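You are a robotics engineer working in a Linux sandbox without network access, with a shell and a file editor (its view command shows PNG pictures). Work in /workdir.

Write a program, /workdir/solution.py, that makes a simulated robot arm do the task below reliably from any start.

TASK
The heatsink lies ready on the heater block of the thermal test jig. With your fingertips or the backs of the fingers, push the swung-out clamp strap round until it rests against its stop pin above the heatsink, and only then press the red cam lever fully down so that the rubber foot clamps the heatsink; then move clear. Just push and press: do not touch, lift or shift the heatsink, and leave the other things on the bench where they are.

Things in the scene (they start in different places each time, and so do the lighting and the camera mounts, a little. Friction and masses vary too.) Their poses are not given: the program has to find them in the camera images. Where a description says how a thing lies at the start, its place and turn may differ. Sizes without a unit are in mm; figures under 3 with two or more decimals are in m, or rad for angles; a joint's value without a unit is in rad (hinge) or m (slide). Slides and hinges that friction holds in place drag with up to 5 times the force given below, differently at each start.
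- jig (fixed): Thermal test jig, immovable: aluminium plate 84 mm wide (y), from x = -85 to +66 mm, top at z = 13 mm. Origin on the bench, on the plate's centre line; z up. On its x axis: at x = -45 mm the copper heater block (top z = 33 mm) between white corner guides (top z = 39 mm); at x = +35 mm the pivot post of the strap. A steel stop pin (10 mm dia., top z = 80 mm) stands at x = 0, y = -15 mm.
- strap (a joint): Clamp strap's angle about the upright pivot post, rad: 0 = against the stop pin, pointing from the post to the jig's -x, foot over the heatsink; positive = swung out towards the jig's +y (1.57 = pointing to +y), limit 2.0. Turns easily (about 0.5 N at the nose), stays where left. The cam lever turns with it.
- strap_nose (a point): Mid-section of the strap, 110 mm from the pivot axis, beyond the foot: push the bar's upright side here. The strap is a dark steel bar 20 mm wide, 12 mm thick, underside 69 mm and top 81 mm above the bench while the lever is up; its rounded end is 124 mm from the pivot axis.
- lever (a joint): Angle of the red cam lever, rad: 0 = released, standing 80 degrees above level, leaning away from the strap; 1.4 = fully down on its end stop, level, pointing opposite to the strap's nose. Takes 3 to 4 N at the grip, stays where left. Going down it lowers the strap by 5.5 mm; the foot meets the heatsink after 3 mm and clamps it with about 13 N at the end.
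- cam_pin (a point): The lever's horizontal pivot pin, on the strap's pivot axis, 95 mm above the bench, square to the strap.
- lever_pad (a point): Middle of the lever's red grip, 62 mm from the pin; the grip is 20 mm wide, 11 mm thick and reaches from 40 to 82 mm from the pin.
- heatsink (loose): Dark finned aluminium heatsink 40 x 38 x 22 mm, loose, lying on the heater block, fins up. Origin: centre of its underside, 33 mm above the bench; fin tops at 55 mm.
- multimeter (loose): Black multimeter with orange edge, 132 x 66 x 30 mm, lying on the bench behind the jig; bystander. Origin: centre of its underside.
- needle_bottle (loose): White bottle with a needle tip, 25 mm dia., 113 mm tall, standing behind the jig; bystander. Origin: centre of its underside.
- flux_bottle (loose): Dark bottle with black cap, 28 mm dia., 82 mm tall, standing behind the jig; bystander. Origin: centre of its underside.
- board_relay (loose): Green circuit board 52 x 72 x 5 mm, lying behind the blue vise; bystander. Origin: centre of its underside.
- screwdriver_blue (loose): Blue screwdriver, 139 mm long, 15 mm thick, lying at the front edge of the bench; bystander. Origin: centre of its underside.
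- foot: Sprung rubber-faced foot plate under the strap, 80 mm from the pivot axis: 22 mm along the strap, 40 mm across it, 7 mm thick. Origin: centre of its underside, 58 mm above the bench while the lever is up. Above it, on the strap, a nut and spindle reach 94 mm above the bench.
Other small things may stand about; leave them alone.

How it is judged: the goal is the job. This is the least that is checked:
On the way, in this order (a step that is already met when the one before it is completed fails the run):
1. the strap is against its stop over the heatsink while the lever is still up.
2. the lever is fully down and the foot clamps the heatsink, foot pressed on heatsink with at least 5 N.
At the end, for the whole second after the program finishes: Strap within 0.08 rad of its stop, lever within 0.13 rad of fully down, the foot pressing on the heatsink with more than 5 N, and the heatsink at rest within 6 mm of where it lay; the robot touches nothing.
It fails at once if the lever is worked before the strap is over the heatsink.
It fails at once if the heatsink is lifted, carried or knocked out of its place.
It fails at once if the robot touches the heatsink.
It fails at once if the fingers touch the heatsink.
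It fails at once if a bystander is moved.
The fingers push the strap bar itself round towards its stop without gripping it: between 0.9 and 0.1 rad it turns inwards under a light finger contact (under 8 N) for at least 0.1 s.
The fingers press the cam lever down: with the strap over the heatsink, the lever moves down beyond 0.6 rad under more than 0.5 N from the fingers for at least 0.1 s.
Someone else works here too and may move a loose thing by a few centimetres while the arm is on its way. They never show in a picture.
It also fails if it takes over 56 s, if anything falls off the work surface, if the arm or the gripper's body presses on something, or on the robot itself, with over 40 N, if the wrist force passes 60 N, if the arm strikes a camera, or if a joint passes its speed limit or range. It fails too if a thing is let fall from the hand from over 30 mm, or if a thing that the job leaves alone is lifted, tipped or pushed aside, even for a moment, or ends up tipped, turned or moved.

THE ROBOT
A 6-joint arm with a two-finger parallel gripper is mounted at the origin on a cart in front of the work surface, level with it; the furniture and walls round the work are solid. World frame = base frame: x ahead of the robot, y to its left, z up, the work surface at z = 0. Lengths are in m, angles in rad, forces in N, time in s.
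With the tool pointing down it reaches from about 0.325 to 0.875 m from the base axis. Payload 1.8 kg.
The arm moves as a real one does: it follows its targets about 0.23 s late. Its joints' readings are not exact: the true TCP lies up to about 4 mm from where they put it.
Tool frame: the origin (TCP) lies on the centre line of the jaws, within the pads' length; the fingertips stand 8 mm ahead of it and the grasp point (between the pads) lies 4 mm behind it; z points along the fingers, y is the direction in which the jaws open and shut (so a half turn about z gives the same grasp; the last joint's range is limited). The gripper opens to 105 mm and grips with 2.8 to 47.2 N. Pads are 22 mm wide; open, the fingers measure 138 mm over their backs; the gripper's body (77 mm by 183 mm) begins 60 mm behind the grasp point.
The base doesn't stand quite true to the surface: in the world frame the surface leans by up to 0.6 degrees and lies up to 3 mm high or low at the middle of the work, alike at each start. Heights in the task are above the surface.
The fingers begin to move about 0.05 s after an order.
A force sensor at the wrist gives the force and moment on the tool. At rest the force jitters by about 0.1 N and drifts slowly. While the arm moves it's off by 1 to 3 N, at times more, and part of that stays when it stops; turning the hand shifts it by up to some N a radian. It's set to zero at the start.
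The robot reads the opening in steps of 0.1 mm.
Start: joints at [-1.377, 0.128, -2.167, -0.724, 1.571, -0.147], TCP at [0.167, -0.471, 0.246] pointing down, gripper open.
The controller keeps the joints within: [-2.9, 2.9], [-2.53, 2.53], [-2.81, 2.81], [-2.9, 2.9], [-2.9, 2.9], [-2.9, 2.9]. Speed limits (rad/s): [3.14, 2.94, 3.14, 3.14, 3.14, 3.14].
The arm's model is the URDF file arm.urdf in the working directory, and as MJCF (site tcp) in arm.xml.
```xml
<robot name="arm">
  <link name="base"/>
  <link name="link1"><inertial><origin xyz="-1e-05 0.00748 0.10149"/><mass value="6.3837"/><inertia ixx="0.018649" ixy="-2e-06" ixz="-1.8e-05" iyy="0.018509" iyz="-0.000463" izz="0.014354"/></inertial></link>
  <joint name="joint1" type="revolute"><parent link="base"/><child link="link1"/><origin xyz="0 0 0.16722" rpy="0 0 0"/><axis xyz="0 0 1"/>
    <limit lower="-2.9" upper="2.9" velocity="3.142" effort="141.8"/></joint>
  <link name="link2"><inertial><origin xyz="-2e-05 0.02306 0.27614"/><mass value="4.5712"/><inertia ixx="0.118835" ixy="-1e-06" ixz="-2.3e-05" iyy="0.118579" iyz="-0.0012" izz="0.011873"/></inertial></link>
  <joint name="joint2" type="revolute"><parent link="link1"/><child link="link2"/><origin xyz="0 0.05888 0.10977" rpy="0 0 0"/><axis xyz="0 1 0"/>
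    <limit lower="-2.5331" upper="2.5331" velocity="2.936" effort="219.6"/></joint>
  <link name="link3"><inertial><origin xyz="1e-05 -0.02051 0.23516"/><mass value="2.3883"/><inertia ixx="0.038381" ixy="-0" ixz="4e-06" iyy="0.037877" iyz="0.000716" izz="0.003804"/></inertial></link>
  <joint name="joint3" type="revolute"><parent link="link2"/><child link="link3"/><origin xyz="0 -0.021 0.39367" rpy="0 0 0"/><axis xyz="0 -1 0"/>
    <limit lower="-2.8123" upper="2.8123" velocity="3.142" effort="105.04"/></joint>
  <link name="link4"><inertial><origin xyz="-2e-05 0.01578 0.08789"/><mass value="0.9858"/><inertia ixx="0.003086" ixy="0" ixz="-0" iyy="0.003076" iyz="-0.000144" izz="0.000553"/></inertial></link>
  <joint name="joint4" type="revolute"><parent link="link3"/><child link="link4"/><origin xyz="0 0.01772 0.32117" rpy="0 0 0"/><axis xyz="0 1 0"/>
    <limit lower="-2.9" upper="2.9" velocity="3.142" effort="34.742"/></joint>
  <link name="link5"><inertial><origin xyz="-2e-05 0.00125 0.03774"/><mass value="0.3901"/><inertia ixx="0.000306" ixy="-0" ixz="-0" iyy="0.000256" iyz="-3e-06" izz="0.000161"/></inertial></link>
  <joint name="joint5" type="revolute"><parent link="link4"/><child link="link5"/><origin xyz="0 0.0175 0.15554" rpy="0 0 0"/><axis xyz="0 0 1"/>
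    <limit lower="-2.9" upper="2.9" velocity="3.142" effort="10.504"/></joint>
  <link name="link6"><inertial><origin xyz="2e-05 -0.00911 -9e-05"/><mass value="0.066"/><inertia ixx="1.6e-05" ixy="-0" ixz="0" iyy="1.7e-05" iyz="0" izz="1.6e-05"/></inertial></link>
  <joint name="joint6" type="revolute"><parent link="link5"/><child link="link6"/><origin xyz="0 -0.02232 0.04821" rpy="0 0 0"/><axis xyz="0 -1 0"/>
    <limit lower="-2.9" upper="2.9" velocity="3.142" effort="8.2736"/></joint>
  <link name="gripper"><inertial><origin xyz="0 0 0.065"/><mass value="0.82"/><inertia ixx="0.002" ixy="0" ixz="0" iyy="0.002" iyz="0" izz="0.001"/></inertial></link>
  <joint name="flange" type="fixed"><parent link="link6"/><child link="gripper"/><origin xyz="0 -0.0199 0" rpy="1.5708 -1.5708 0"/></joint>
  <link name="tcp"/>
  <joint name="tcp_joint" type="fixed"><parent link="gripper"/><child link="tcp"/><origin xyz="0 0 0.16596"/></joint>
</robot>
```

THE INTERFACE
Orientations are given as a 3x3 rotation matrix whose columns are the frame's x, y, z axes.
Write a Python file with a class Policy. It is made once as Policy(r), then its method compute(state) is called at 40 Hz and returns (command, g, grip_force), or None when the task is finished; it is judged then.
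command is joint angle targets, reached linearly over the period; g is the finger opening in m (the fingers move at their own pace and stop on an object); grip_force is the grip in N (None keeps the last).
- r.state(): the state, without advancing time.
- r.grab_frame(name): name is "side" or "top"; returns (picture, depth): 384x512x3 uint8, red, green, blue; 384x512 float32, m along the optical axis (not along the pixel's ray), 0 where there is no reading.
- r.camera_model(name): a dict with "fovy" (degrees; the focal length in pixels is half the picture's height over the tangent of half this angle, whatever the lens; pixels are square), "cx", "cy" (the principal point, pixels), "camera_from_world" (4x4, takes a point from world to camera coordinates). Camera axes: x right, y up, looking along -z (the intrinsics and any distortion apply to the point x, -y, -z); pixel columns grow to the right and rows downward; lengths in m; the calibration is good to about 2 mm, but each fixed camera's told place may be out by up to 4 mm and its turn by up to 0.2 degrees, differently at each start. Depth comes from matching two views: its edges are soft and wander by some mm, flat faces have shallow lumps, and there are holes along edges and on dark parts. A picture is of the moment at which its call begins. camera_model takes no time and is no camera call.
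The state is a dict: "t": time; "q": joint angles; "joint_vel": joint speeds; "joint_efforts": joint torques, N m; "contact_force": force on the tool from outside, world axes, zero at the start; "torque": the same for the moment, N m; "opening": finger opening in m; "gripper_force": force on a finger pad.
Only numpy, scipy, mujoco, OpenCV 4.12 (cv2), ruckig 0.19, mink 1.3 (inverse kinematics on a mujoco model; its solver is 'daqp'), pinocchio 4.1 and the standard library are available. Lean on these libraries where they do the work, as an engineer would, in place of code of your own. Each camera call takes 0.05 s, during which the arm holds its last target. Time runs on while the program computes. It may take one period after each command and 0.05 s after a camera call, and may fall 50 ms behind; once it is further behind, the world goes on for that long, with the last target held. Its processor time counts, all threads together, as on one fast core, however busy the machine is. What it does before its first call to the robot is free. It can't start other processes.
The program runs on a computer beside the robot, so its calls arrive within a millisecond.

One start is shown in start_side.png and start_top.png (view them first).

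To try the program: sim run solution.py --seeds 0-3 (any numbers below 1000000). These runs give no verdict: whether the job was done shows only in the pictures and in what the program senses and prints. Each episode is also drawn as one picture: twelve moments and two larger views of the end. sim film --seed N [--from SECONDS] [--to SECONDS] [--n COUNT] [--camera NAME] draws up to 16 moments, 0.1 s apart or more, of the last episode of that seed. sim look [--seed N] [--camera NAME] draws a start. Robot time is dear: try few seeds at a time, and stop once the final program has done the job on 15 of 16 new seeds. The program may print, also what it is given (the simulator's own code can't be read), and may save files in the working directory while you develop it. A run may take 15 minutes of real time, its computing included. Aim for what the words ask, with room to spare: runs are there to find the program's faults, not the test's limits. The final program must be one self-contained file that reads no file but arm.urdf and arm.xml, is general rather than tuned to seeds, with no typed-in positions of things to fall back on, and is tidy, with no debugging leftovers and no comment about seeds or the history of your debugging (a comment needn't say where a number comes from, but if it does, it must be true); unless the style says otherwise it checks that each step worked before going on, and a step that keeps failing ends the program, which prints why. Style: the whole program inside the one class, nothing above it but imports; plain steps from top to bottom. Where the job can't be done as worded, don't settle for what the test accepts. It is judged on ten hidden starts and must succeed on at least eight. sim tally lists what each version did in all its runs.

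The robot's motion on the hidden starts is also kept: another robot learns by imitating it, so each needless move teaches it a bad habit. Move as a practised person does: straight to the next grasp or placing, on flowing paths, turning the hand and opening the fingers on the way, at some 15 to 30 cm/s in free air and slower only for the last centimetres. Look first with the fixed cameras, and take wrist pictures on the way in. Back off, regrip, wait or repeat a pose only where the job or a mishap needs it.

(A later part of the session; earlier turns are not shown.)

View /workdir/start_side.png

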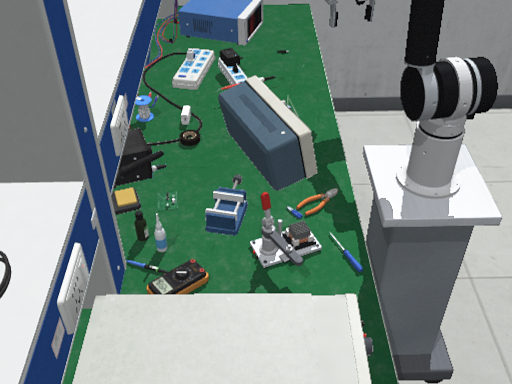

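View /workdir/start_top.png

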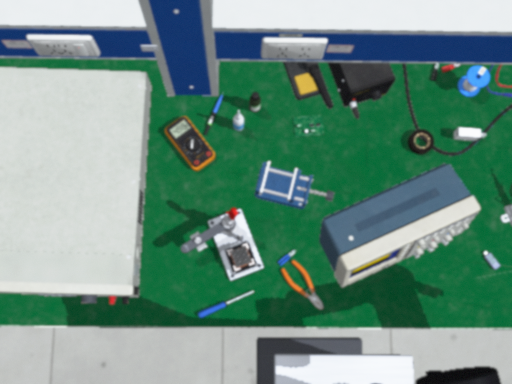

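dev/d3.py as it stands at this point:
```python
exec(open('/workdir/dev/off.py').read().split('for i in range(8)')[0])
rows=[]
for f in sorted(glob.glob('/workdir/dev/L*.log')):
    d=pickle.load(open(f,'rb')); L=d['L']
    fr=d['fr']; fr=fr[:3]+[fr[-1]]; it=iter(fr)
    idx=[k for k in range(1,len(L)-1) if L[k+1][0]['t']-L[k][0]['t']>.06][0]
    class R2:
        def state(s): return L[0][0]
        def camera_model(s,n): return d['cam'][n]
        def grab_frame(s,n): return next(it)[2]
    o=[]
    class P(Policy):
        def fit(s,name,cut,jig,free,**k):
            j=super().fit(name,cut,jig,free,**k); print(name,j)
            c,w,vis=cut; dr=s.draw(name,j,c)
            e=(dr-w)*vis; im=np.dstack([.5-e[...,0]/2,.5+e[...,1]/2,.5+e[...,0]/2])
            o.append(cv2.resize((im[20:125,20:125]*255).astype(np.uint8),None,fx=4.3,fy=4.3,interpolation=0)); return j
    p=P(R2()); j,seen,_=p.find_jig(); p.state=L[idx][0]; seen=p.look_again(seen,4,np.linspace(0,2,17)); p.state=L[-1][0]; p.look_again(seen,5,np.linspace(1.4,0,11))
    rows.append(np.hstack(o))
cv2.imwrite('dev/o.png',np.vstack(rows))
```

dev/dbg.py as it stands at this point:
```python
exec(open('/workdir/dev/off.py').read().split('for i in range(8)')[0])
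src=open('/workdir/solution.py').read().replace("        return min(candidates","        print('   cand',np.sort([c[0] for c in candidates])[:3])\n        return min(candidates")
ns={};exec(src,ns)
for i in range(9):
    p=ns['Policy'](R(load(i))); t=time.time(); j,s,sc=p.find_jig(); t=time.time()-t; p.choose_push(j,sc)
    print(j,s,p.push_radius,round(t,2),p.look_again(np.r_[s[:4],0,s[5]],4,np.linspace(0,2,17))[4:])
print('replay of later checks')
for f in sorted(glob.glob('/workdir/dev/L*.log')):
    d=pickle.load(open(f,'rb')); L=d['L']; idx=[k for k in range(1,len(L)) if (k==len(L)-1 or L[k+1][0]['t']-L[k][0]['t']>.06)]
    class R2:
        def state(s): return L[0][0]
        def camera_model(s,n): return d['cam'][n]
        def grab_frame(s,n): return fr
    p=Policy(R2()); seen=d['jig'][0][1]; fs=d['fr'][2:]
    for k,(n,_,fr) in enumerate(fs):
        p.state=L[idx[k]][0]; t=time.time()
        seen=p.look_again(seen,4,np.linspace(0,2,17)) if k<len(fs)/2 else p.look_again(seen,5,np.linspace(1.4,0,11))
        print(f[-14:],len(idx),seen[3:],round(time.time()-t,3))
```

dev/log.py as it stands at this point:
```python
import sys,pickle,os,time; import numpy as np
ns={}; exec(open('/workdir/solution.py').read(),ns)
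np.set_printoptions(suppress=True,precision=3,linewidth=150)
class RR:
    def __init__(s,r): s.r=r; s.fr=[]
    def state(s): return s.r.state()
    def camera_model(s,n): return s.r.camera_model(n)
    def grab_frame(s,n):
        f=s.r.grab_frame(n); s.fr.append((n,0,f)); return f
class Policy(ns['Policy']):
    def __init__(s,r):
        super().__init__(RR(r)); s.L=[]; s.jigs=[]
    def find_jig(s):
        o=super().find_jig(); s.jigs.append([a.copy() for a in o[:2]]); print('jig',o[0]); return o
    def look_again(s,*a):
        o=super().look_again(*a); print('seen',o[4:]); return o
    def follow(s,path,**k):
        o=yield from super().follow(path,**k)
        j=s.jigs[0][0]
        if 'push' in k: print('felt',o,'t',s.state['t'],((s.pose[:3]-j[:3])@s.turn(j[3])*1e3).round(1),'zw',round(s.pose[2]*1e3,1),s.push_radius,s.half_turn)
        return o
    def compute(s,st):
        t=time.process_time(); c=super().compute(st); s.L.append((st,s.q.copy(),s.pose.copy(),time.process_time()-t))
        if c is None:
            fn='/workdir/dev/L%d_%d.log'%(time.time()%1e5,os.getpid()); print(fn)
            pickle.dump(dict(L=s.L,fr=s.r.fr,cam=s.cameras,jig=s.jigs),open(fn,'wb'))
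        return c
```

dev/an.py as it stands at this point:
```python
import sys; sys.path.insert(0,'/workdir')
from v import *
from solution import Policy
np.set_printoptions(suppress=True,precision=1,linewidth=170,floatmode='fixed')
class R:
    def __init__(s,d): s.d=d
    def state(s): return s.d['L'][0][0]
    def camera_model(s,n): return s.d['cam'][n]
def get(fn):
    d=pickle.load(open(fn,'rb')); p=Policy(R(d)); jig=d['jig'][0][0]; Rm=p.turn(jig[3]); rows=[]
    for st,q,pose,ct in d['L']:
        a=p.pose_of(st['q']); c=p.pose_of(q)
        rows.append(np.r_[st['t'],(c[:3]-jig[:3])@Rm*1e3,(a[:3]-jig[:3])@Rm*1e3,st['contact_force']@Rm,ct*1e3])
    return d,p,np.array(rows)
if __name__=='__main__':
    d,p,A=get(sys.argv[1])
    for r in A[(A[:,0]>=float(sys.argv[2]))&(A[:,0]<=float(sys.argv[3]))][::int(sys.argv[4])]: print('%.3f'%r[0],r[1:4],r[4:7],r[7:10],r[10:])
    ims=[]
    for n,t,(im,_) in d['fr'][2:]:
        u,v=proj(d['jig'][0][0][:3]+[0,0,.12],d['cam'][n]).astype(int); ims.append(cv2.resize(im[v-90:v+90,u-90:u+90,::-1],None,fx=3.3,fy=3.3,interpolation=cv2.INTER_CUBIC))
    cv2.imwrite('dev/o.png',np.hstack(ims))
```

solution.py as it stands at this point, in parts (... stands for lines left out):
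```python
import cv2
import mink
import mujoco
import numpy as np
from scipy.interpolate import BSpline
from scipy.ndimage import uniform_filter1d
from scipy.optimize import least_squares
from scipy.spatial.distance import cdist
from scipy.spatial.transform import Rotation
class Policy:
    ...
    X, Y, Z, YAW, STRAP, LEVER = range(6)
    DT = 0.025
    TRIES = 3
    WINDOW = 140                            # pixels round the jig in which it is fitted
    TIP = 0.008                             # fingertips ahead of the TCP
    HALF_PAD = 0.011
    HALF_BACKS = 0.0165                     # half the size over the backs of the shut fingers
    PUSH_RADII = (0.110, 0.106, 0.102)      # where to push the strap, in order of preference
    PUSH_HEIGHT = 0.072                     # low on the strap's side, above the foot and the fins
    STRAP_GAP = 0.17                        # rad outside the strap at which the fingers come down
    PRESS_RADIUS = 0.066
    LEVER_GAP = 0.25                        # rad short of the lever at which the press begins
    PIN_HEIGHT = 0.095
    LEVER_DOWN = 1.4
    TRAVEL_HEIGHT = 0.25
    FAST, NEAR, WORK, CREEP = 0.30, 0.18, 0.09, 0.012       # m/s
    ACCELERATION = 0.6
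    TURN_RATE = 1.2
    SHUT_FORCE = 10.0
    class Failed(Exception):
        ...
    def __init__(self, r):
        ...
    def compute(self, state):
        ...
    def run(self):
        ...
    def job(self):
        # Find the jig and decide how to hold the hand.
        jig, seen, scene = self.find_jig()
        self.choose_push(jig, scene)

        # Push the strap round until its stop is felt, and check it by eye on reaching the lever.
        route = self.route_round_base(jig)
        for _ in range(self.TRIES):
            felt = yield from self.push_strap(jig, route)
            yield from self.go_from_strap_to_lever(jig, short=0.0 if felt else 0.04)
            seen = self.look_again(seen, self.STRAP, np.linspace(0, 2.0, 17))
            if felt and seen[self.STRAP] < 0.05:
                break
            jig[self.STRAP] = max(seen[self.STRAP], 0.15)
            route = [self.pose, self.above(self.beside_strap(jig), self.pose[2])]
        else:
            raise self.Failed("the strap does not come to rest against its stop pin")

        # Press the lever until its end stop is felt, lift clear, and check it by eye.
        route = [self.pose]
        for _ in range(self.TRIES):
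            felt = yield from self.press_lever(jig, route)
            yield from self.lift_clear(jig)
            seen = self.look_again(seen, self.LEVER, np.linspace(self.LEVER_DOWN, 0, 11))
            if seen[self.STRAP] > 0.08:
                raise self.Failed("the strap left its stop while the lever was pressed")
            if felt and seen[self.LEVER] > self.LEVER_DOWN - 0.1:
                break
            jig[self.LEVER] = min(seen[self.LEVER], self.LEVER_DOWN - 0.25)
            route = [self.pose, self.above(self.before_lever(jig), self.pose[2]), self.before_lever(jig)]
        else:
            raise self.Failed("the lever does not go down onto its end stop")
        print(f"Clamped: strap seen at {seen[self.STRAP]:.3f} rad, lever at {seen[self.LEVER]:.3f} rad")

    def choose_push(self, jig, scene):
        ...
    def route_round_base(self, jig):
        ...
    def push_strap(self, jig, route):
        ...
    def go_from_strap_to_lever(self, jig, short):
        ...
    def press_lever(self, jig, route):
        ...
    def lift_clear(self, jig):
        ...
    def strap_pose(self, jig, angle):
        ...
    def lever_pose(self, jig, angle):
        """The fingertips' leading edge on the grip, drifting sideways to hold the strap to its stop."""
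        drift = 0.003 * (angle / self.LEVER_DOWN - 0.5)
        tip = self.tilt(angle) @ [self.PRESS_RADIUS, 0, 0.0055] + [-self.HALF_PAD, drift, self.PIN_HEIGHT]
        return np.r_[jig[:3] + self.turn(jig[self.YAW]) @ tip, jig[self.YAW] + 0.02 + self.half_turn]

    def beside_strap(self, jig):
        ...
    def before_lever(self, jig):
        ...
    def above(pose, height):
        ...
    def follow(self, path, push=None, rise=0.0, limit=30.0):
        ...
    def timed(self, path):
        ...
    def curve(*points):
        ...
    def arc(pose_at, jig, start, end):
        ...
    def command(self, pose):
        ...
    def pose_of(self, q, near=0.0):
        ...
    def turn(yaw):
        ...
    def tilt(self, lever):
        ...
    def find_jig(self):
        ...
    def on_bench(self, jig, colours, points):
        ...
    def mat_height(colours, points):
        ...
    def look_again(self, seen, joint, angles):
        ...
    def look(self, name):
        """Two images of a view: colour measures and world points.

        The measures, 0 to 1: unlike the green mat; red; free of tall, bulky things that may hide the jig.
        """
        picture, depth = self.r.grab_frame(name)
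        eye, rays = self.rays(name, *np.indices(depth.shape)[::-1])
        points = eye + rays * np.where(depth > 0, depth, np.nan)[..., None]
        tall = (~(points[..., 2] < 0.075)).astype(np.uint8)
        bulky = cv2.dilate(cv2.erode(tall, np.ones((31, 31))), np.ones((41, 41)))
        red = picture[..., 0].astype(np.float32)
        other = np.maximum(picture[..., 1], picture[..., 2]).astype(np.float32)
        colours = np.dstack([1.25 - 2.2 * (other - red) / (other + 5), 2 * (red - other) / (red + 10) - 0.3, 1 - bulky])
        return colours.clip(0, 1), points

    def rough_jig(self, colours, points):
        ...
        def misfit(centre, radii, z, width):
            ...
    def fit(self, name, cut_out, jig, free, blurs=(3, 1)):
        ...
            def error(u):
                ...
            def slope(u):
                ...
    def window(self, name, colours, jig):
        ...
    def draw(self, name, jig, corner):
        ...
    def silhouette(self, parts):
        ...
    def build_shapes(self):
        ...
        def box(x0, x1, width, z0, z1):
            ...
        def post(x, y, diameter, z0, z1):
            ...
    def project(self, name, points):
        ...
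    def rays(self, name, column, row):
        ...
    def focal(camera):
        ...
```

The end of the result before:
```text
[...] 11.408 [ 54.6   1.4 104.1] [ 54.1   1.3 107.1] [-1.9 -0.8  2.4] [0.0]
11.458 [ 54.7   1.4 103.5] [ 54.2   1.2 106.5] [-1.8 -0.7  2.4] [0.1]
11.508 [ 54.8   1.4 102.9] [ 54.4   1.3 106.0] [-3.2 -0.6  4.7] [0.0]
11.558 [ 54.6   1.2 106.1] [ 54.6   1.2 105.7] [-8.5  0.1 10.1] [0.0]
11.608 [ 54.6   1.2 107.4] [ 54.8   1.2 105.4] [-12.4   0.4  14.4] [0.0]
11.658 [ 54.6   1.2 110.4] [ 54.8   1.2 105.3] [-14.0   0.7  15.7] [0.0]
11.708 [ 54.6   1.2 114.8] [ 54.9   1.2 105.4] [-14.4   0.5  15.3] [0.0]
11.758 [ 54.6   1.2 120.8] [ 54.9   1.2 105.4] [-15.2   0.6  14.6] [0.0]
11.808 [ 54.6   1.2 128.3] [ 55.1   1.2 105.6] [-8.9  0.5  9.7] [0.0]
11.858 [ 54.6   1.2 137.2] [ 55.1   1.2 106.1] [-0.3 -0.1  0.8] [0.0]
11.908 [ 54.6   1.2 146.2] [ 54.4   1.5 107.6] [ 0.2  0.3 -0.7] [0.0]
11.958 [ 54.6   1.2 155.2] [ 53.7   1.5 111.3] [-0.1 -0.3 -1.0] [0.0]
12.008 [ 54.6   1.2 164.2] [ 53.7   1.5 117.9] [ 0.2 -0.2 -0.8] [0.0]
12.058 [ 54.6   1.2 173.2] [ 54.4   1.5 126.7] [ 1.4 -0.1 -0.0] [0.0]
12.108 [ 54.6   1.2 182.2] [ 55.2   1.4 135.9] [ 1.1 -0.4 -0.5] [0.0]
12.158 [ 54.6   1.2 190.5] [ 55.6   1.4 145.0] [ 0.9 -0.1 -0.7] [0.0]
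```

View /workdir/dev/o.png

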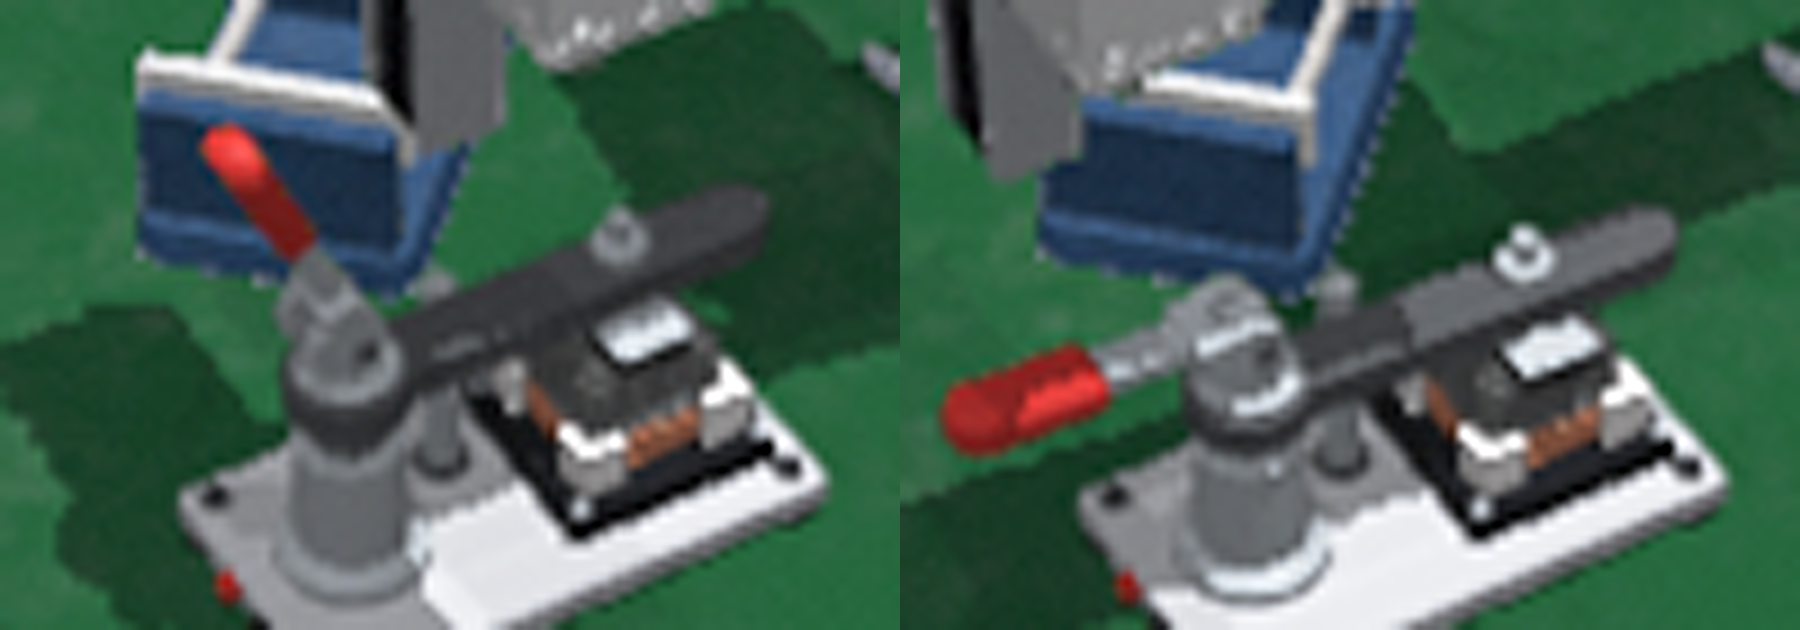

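```bash
cd /workdir; python - <<'E'
s=open('solution.py').read()
def R(a,b):
    global s
    assert s.count(a)==1,a
    s=s.replace(a,b)
R('''        """The fingertips' leading edge on the grip, drifting sideways to hold the strap to its stop."""
        drift = 0.003 * (angle / self.LEVER_DOWN - 0.5)
''','''        """The fingertips' leading edge on the grip.

        Early in the press they drift sideways, by more than the arm's play, to hold the strap to its stop.
        """
        drift = np.interp(angle - jig[self.LEVER], [-self.LEVER_GAP, 0.55], [-0.007, 0.005])
''')
R("1.25 - 2.2 * (other - red)","1.45 - 3.6 * (other - red)")
open('solution.py','w').write(s)
E
python dev/d3.py; python dev/dbg.py | head -18; awk 'length>120' solution.py; sim run dev/log.py --seeds 313-313; python dev/an.py $(ls -t dev/L*.log | head -1) 9.5 11.8 3
```

```text
top [ 0.424  0.32  -0.003  0.703  1.438  0.075]
side [0.419 0.323 0.    0.704 1.437 0.075]
side [0.419 0.323 0.    0.704 0.    0.075]
side [ 0.419  0.323  0.     0.704 -0.004  1.335]
top [0.535 0.318 0.    0.512 1.489 0.207]
side [ 0.534  0.309 -0.001  0.519  1.5    0.207]
side [ 0.534  0.309 -0.001  0.519  0.015  0.207]
side [ 0.534  0.309 -0.001  0.519  0.038  1.405]
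   cand [0.052 0.428 0.435]
[ 0.501  0.313 -0.001 -0.264  1.259  0.199] [ 0.498  0.314 -0.003 -0.266  1.251  0.199] 0.11 0.14 [1.251 0.199]
   cand [0.04  0.423 0.426]
[0.488 0.316 0.002 0.367 1.25  0.126] [0.489 0.315 0.006 0.36  1.246 0.126] 0.11 0.15 [1.248 0.126]
   cand [0.041 0.407 0.416]
[0.486 0.334 0.002 0.658 1.086 0.152] [0.487 0.334 0.001 0.639 1.077 0.152] 0.11 0.13 [1.079 0.152]
   cand [0.065 0.264 0.423]
[ 0.467  0.249 -0.002  0.065  1.642  0.031] [ 0.468  0.25  -0.007  0.063  1.638  0.031] 0.11 0.16 [1.638 0.031]
   cand [0.047 0.381 0.397]
[ 0.508  0.334 -0.001  0.981  1.585  0.045] [ 0.51   0.333 -0.004  0.983  1.596  0.045] 0.11 0.15 [1.597 0.045]
   cand [0.039 0.443 0.452]
[ 0.486  0.31   0.001 -0.115  1.082  0.156] [ 0.487  0.308 -0.003 -0.118  1.076  0.156] 0.11 0.15 [1.088 0.156]
   cand [0.035 0.417 0.438]
[0.484 0.309 0.001 0.567 1.196 0.141] [ 0.484  0.31  -0.001  0.556  1.192  0.141] 0.11 0.16 [1.199 0.141]
   cand [0.061 0.445 0.448]
[ 0.492  0.286 -0.001  0.358  1.126  0.143] [ 0.492  0.285 -0.001  0.346  1.116  0.143] 0.11 0.15 [1.118 0.143]
   cand [0.046 0.286 0.42 ]
[ 0.418  0.302 -0.002  1.226  1.59   0.062] [0.418 0.304 0.002 1.239 1.605 0.062] 0.11 0.17 [1.609 0.062]
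seed 313: ran (13.87 s, 0.15 s of it while the program computed)
  peaks (forces smoothed over 0.04 s; joint_speed as a share of its limit): {'wrist_N': 21.82, 'joint_speed': 0.3}
  printed:
    jig [ 0.535  0.314 -0.     0.512  1.489  0.207]
    felt True t 8.175 [-110.9   22.7   72. ] zw 71.8 0.11 0.0
    seen [0.013 0.207]
    felt True t 11.625 [ 54.7   5.2 105.6] zw 105.4 0.11 0.0
    seen [0.008 1.419]
    Clamped: strap seen at 0.008 rad, lever at 1.419 rad
    /workdir/dev/L25540_2735.log
seed 313 drawn, picture: /workdir/pics/film_46_313.png
1 run
9.500 [ -8.7  -7.0 161.2] [-33.9   1.0 164.0] [ 1.0 -0.5 -0.1] [0.0]
9.575 [ -7.9  -7.0 161.1] [-25.1  -0.3 165.1] [0.3 0.3 0.2] [25.1]
9.700 [ -5.2  -6.3 160.7] [-15.6  -1.8 165.0] [0.4 0.3 0.1] [0.0]
9.775 [  0.6  -5.0 159.7] [-12.2  -3.1 164.2] [ 0.2 -0.2  0.0] [0.0]
9.850 [  7.1  -3.5 158.6] [ -9.0  -4.1 163.3] [ 0.4 -0.0  0.2] [0.0]
9.925 [ 13.3  -2.0 156.6] [ -4.8  -4.6 162.4] [ 0.5 -0.2  0.7] [0.2]
10.000 [ 19.3  -0.5 153.9] [  0.4  -5.2 161.1] [ 0.9 -0.7  0.0] [0.0]
10.075 [ 25.0   1.0 150.6] [  6.0  -5.7 159.3] [-1.7  0.4  1.5] [0.0]
10.150 [ 30.4   2.4 146.7] [ 11.8  -6.3 156.9] [-1.3  1.1  1.8] [0.5]
10.225 [ 35.3   3.9 142.4] [ 17.7  -5.7 154.2] [-0.6 -1.3  2.2] [0.0]
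10.300 [ 39.7   5.0 137.5] [ 23.2  -4.1 150.9] [-0.5 -2.6  1.8] [0.0]
10.375 [ 43.8   5.0 132.2] [ 28.4  -1.7 147.1] [-0.7 -1.9  1.1] [0.0]
10.450 [ 47.3   5.0 126.4] [ 33.1   0.7 142.6] [-0.5 -2.9  1.6] [0.0]
10.525 [ 50.2   5.0 120.3] [ 37.1   2.4 137.5] [ 0.1 -2.2  3.1] [0.0]
10.600 [ 52.0   5.0 115.3] [ 40.7   3.5 132.0] [-0.5 -2.2  2.0] [0.0]
10.675 [ 52.6   5.0 113.3] [ 44.2   4.0 126.3] [-1.4 -2.0  2.0] [0.0]
10.750 [ 52.9   5.0 112.5] [ 46.9   4.4 120.8] [-1.7 -1.8  1.9] [0.0]
10.825 [ 53.1   5.0 111.6] [ 48.8   4.7 116.4] [-2.3 -1.4  1.5] [0.0]
10.900 [ 53.3   5.0 110.7] [ 50.2   4.9 113.9] [-2.4 -0.6  2.0] [0.0]
10.975 [ 53.5   5.0 109.9] [ 51.5   5.2 113.0] [-2.0  0.1  1.9] [0.0]
11.050 [ 53.7   5.0 109.0] [ 52.4   5.3 112.4] [-1.8 -0.1  1.7] [0.7]
11.125 [ 53.9   5.0 108.1] [ 53.0   5.3 111.8] [-2.0 -0.1  2.1] [0.0]
11.200 [ 54.1   5.0 107.2] [ 53.4   5.3 110.8] [-2.0 -0.0  2.3] [0.0]
11.275 [ 54.3   5.0 106.3] [ 53.6   5.3 109.7] [-1.7 -0.0  2.3] [0.4]
11.350 [ 54.4   5.0 105.4] [ 53.8   5.3 108.7] [-1.8  0.4  2.4] [0.0]
11.425 [ 54.5   5.0 104.6] [ 54.0   5.3 107.7] [-1.7  0.4  2.5] [0.0]
11.500 [ 54.7   5.0 103.7] [ 54.3   5.2 106.8] [-1.9  0.6  2.4] [0.0]
11.575 [ 54.8   5.0 102.8] [ 54.5   5.2 105.9] [-2.8  1.0  4.7] [0.0]
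11.650 [ 54.7   5.2 106.5] [ 54.8   5.2 105.5] [-10.9   1.5  13.0] [0.0]
11.725 [ 54.7   5.2 110.3] [ 54.9   5.2 105.3] [-14.3   1.8  16.1] [0.0]
11.800 [ 54.7   5.2 117.6] [ 54.9   5.2 105.3] [-15.2   2.0  15.2] [0.3]
Traceback (most recent call last):
  File "/workdir/dev/dbg.py", line 16, in <module>
    p.state=L[idx[k]][0]; t=time.time()
              ~~~^^^
IndexError: list index out of range
```

```bash
cd /workdir; sed -i 's/seen\[self.LEVER\] > self.LEVER_DOWN - 0.1:/seen[self.LEVER] > self.LEVER_DOWN - 0.12:/' solution.py; sim run solution.py --seeds 400-407 | grep -v -e drawn -e printed
```

```text
seed 400: ran (13.19 s, 0.14 s of it while the program computed)
  peaks (forces smoothed over 0.04 s; joint_speed as a share of its limit): {'wrist_N': 21.33, 'joint_speed': 0.29}
    Clamped: strap seen at 0.015 rad, lever at 1.393 rad
seed 401: ran (14.01 s, 0.11 s of it while the program computed)
  peaks (forces smoothed over 0.04 s; joint_speed as a share of its limit): {'wrist_N': 24.18, 'joint_speed': 0.32}
    Clamped: strap seen at -0.004 rad, lever at 1.384 rad
seed 402: ran (13.74 s, 0.12 s of it while the program computed)
  peaks (forces smoothed over 0.04 s; joint_speed as a share of its limit): {'wrist_N': 25.06, 'joint_speed': 0.3}
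    Clamped: strap seen at 0.027 rad, lever at 1.426 rad
seed 403: ran (13.83 s, 0.13 s of it while the program computed)
  peaks (forces smoothed over 0.04 s; joint_speed as a share of its limit): {'wrist_N': 22.73, 'joint_speed': 0.3}
    Clamped: strap seen at 0.022 rad, lever at 1.406 rad
seed 404: ran (12.92 s, 0.15 s of it while the program computed)
  peaks (forces smoothed over 0.04 s; joint_speed as a share of its limit): {'wrist_N': 22.44, 'joint_speed': 0.3}
    Clamped: strap seen at 0.006 rad, lever at 1.400 rad
seed 405: ran (13.12 s, 0.12 s of it while the program computed)
  peaks (forces smoothed over 0.04 s; joint_speed as a share of its limit): {'wrist_N': 22.46, 'joint_speed': 0.31}
    Clamped: strap seen at 0.005 rad, lever at 1.411 rad
seed 406: ran (13.87 s, 0.09 s of it while the program computed)
  peaks (forces smoothed over 0.04 s; joint_speed as a share of its limit): {'wrist_N': 21.59, 'joint_speed': 0.29}
    Clamped: strap seen at 0.020 rad, lever at 1.415 rad
seed 407: ran (13.75 s, 0.12 s of it while the program computed)
  peaks (forces smoothed over 0.04 s; joint_speed as a share of its limit): {'wrist_N': 21.72, 'joint_speed': 0.29}
    Clamped: strap seen at 0.032 rad, lever at 1.430 rad
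8 run
```

```bash
cd /workdir; sim run solution.py --seeds 408-415 | grep -v -e drawn -e printed; python - <<'E'
import cv2,glob,numpy as np
ims=[]
for s in range(400,416):
    im=cv2.imread(glob.glob(f'pics/film_*_{s}.png')[0]); ims.append(cv2.putText(cv2.resize(im[860:1030,800:1010],None,fx=2.1,fy=2.1,interpolation=cv2.INTER_CUBIC),str(s),(5,20),0,.7,(255,255,255),2))
cv2.imwrite('dev/o.png',np.vstack([np.hstack(ims[i:i+4]) for i in range(0,16,4)]))
E
sim tally; sed -n 68,100p solution.py; sed -n '/# ---- Seeing/,/def rough_jig/p' solution.py
```

View /workdir/dev/o.png

```text
seed 408: ran (13.28 s, 0.13 s of it while the program computed)
  peaks (forces smoothed over 0.04 s; joint_speed as a share of its limit): {'wrist_N': 24.12, 'joint_speed': 0.27}
    Clamped: strap seen at -0.044 rad, lever at 1.368 rad
seed 409: ran (13.77 s, 0.14 s of it while the program computed)
  peaks (forces smoothed over 0.04 s; joint_speed as a share of its limit): {'wrist_N': 23.12, 'joint_speed': 0.32}
    Clamped: strap seen at 0.016 rad, lever at 1.373 rad
seed 410: ran (13.72 s, 0.14 s of it while the program computed)
  peaks (forces smoothed over 0.04 s; joint_speed as a share of its limit): {'wrist_N': 23.24, 'joint_speed': 0.3}
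    Clamped: strap seen at 0.016 rad, lever at 1.381 rad
seed 411: ran (14.09 s, 0.17 s of it while the program computed)
  peaks (forces smoothed over 0.04 s; joint_speed as a share of its limit): {'wrist_N': 22.52, 'joint_speed': 0.31}
    Clamped: strap seen at 0.001 rad, lever at 1.362 rad
seed 412: ran (12.65 s, 0.15 s of it while the program computed)
  peaks (forces smoothed over 0.04 s; joint_speed as a share of its limit): {'wrist_N': 23.59, 'joint_speed': 0.28}
    Clamped: strap seen at 0.017 rad, lever at 1.409 rad
seed 413: ran (13.74 s, 0.14 s of it while the program computed)
  peaks (forces smoothed over 0.04 s; joint_speed as a share of its limit): {'wrist_N': 20.55, 'joint_speed': 0.31}
    Clamped: strap seen at 0.010 rad, lever at 1.413 rad
seed 414: ran (13.84 s, 0.12 s of it while the program computed)
  peaks (forces smoothed over 0.04 s; joint_speed as a share of its limit): {'wrist_N': 22.87, 'joint_speed': 0.29}
    Clamped: strap seen at 0.020 rad, lever at 1.432 rad
seed 415: ran (13.97 s, 0.12 s of it while the program computed)
  peaks (forces smoothed over 0.04 s; joint_speed as a share of its limit): {'wrist_N': 21.66, 'joint_speed': 0.28}
    Clamped: strap seen at 0.008 rad, lever at 1.386 rad
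8 run
version 1, dev/grab.py: 9 runs, on seeds 0-7,106; peak wrist force 0 N, highest fall 0 mm, largest shift of a thing to be left alone 0 mm
version 2, dev/log.py: 1 runs, on seeds 1; peak wrist force 20 N, highest fall 0 mm, largest shift of a thing to be left alone 0 mm
version 3, dev/log.py: 9 runs, on seeds 2-5,106,209,224,313; peak wrist force 23 N, highest fall 0 mm, largest shift of a thing to be left alone 0 mm
version 4, dev/fault.py: 1 runs, on seeds 0; peak wrist force 23 N, highest fall 0 mm, largest shift of a thing to be left alone 0 mm
version 5, solution.py: 8 runs, on seeds 100-107; peak wrist force 24 N, highest fall 0 mm, largest shift of a thing to be left alone 0 mm
version 6, solution.py: 17 runs, on seeds 209,300-315; peak wrist force 26 N, highest fall 0 mm, largest shift of a thing to be left alone 0 mm
version 7, dev/creep.py: 1 runs, on seeds 310; peak wrist force 28 N, highest fall 0 mm, largest shift of a thing to be left alone 0 mm
version 8, solution.py as it stands: 16 runs, on seeds 400-415; peak wrist force 25 N, highest fall 0 mm, largest shift of a thing to be left alone 0 mm
            yield self.command(self.pose_of(self.state["q"]))

    # ---- The job ----

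    def job(self):
        # Find the jig and decide how to hold the hand.
        jig, seen, scene = self.find_jig()
        self.choose_push(jig, scene)

        # Push the strap round until its stop is felt, and check it by eye on reaching the lever.
        route = self.route_round_base(jig)
        for _ in range(self.TRIES):
            felt = yield from self.push_strap(jig, route)
            yield from self.go_from_strap_to_lever(jig, short=0.0 if felt else 0.04)
            seen = self.look_again(seen, self.STRAP, np.linspace(0, 2.0, 17))
            if felt and seen[self.STRAP] < 0.05:
                break
            jig[self.STRAP] = max(seen[self.STRAP], 0.15)
            route = [self.pose, self.above(self.beside_strap(jig), self.pose[2])]
        else:
            raise self.Failed("the strap does not come to rest against its stop pin")

        # Press the lever until its end stop is felt, lift clear, and check it by eye.
        route = [self.pose]
        for _ in range(self.TRIES):
            felt = yield from self.press_lever(jig, route)
            yield from self.lift_clear(jig)
            seen = self.look_again(seen, self.LEVER, np.linspace(self.LEVER_DOWN, 0, 11))
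            if seen[self.STRAP] > 0.08:
                raise self.Failed("the strap left its stop while the lever was pressed")
            if felt and seen[self.LEVER] > self.LEVER_DOWN - 0.12:
                break
            jig[self.LEVER] = min(seen[self.LEVER], self.LEVER_DOWN - 0.25)
    # ---- Seeing ----

    def find_jig(self):
        """The jig's state from both cameras, the same from the side camera alone, and the top view's points."""
        free = [self.X, self.Y, self.YAW, self.STRAP]
        for _ in range(self.TRIES):
            top_view, side_view = self.look("top"), self.look("side")
            top = self.on_bench(self.rough_jig(*top_view), *top_view)
            top = self.fit("top", self.window("top", top_view[0], top), top, free + [self.LEVER])
            # The side camera may see the swung-out lever edge-on, so it takes that angle as given.
            side = self.fit("side", self.window("side", side_view[0], top), self.on_bench(top, *side_view), free)
            if np.all(abs(top - side)[free] < [0.02, 0.02, 0.1, 0.2]):
                break
        else:
            raise self.Failed("the two cameras do not agree on where the jig is")
        jig = np.r_[(top[:3] + side[:3]) / 2, top[3:]]
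        jig[self.Z] /= 2            # the bench is known to lie near z = 0 about as well as it is seen
        return jig, side, top_view[1] - [0, 0, top[self.Z]]

    def on_bench(self, jig, colours, points):
        """The jig state with the height at which this view sees the mat round it."""
        near = np.linalg.norm(points[..., :2] - jig[:2], axis=-1) < 0.2
        return np.r_[jig[:2], self.mat_height(colours[near], points[near]), jig[3:]]

    @staticmethod
    def mat_height(colours, points):
        mat = (colours[..., 0] < 0.1) & (abs(points[..., 2]) < 0.03)
        return np.median(points[mat, 2]) if mat.any() else 0.0

    def look_again(self, seen, joint, angles):
        """Measures the strap and the given joint from the side, starting from the best of its given angles.

        The angles come expected one first: that one stands where the hand hides the difference.
        """
        hand = self.pose_of(self.state["q"])
        colours, _ = self.look("side")
        corner, window, visible = self.window("side", colours, seen)
        hulls = [self.project("side", part @ self.turn(hand[3]).T + hand[:3]) - corner for part in self.hand_parts]
        visible = visible * (self.silhouette(hulls) == 0)[..., None]
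        guesses = np.tile(seen, (len(angles), 1))
        guesses[:, joint] = angles
        errors = [np.square((self.draw("side", jig, corner) - window) * visible).sum() for jig in guesses]
        best = guesses[np.argmin(errors + 10 * abs(angles - angles[0]))]
        return self.fit("side", (corner, window, visible), best, sorted({self.STRAP, joint}), blurs=[1])

    def look(self, name):
        """Two images of a view: colour measures and world points.

        The measures, 0 to 1: unlike the green mat; red; free of tall, bulky things that may hide the jig.
        """
        picture, depth = self.r.grab_frame(name)
        eye, rays = self.rays(name, *np.indices(depth.shape)[::-1])
        points = eye + rays * np.where(depth > 0, depth, np.nan)[..., None]
        tall = (~(points[..., 2] < 0.075)).astype(np.uint8)
        bulky = cv2.dilate(cv2.erode(tall, np.ones((31, 31))), np.ones((41, 41)))
        red = picture[..., 0].astype(np.float32)
        other = np.maximum(picture[..., 1], picture[..., 2]).astype(np.float32)
        colours = np.dstack([1.45 - 3.6 * (other - red) / (other + 5), 2 * (red - other) / (red + 10) - 0.3, 1 - bulky])
        return colours.clip(0, 1), points

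    def rough_jig(self, colours, points):
```

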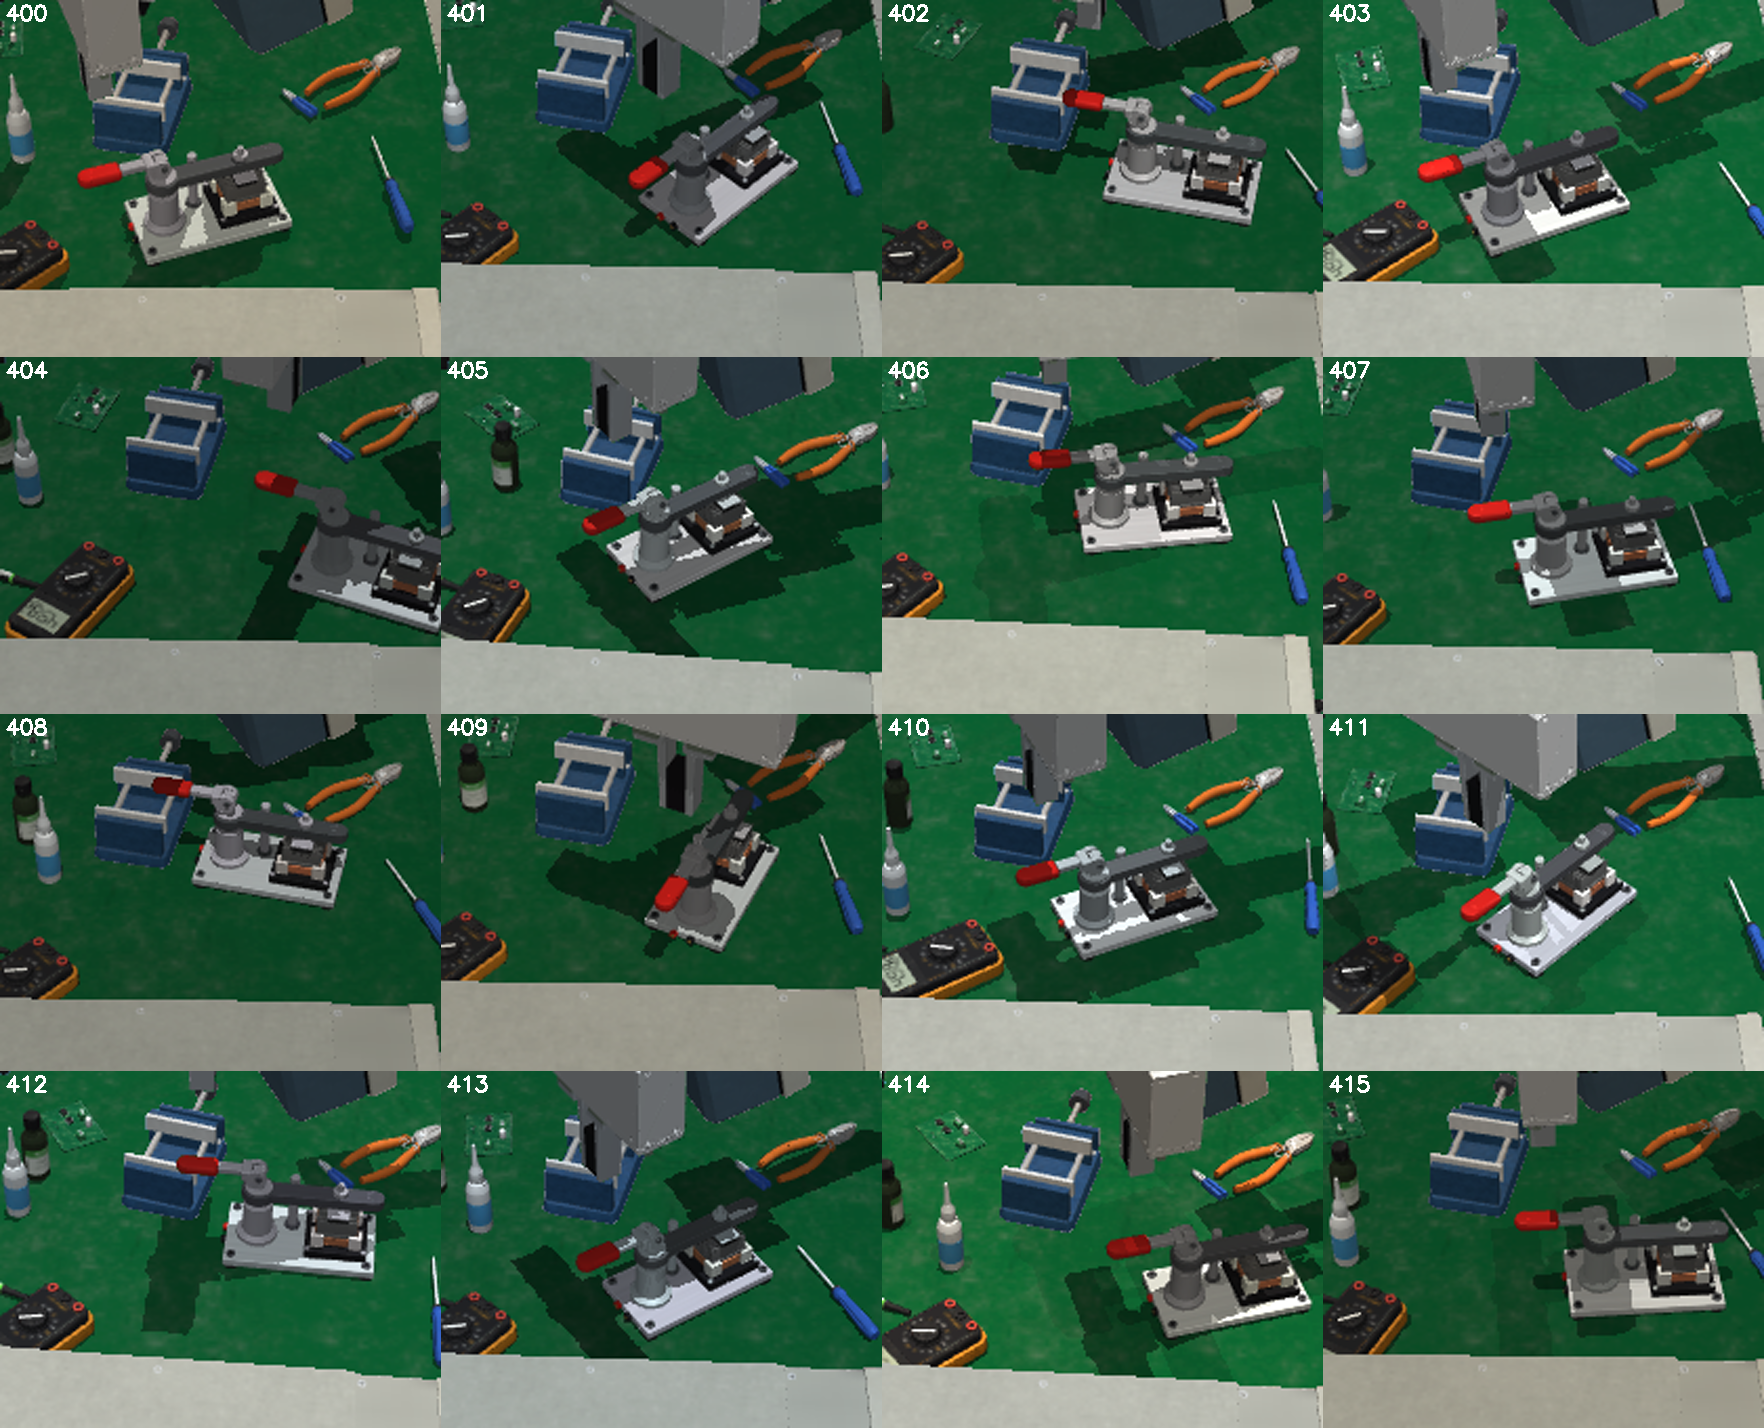

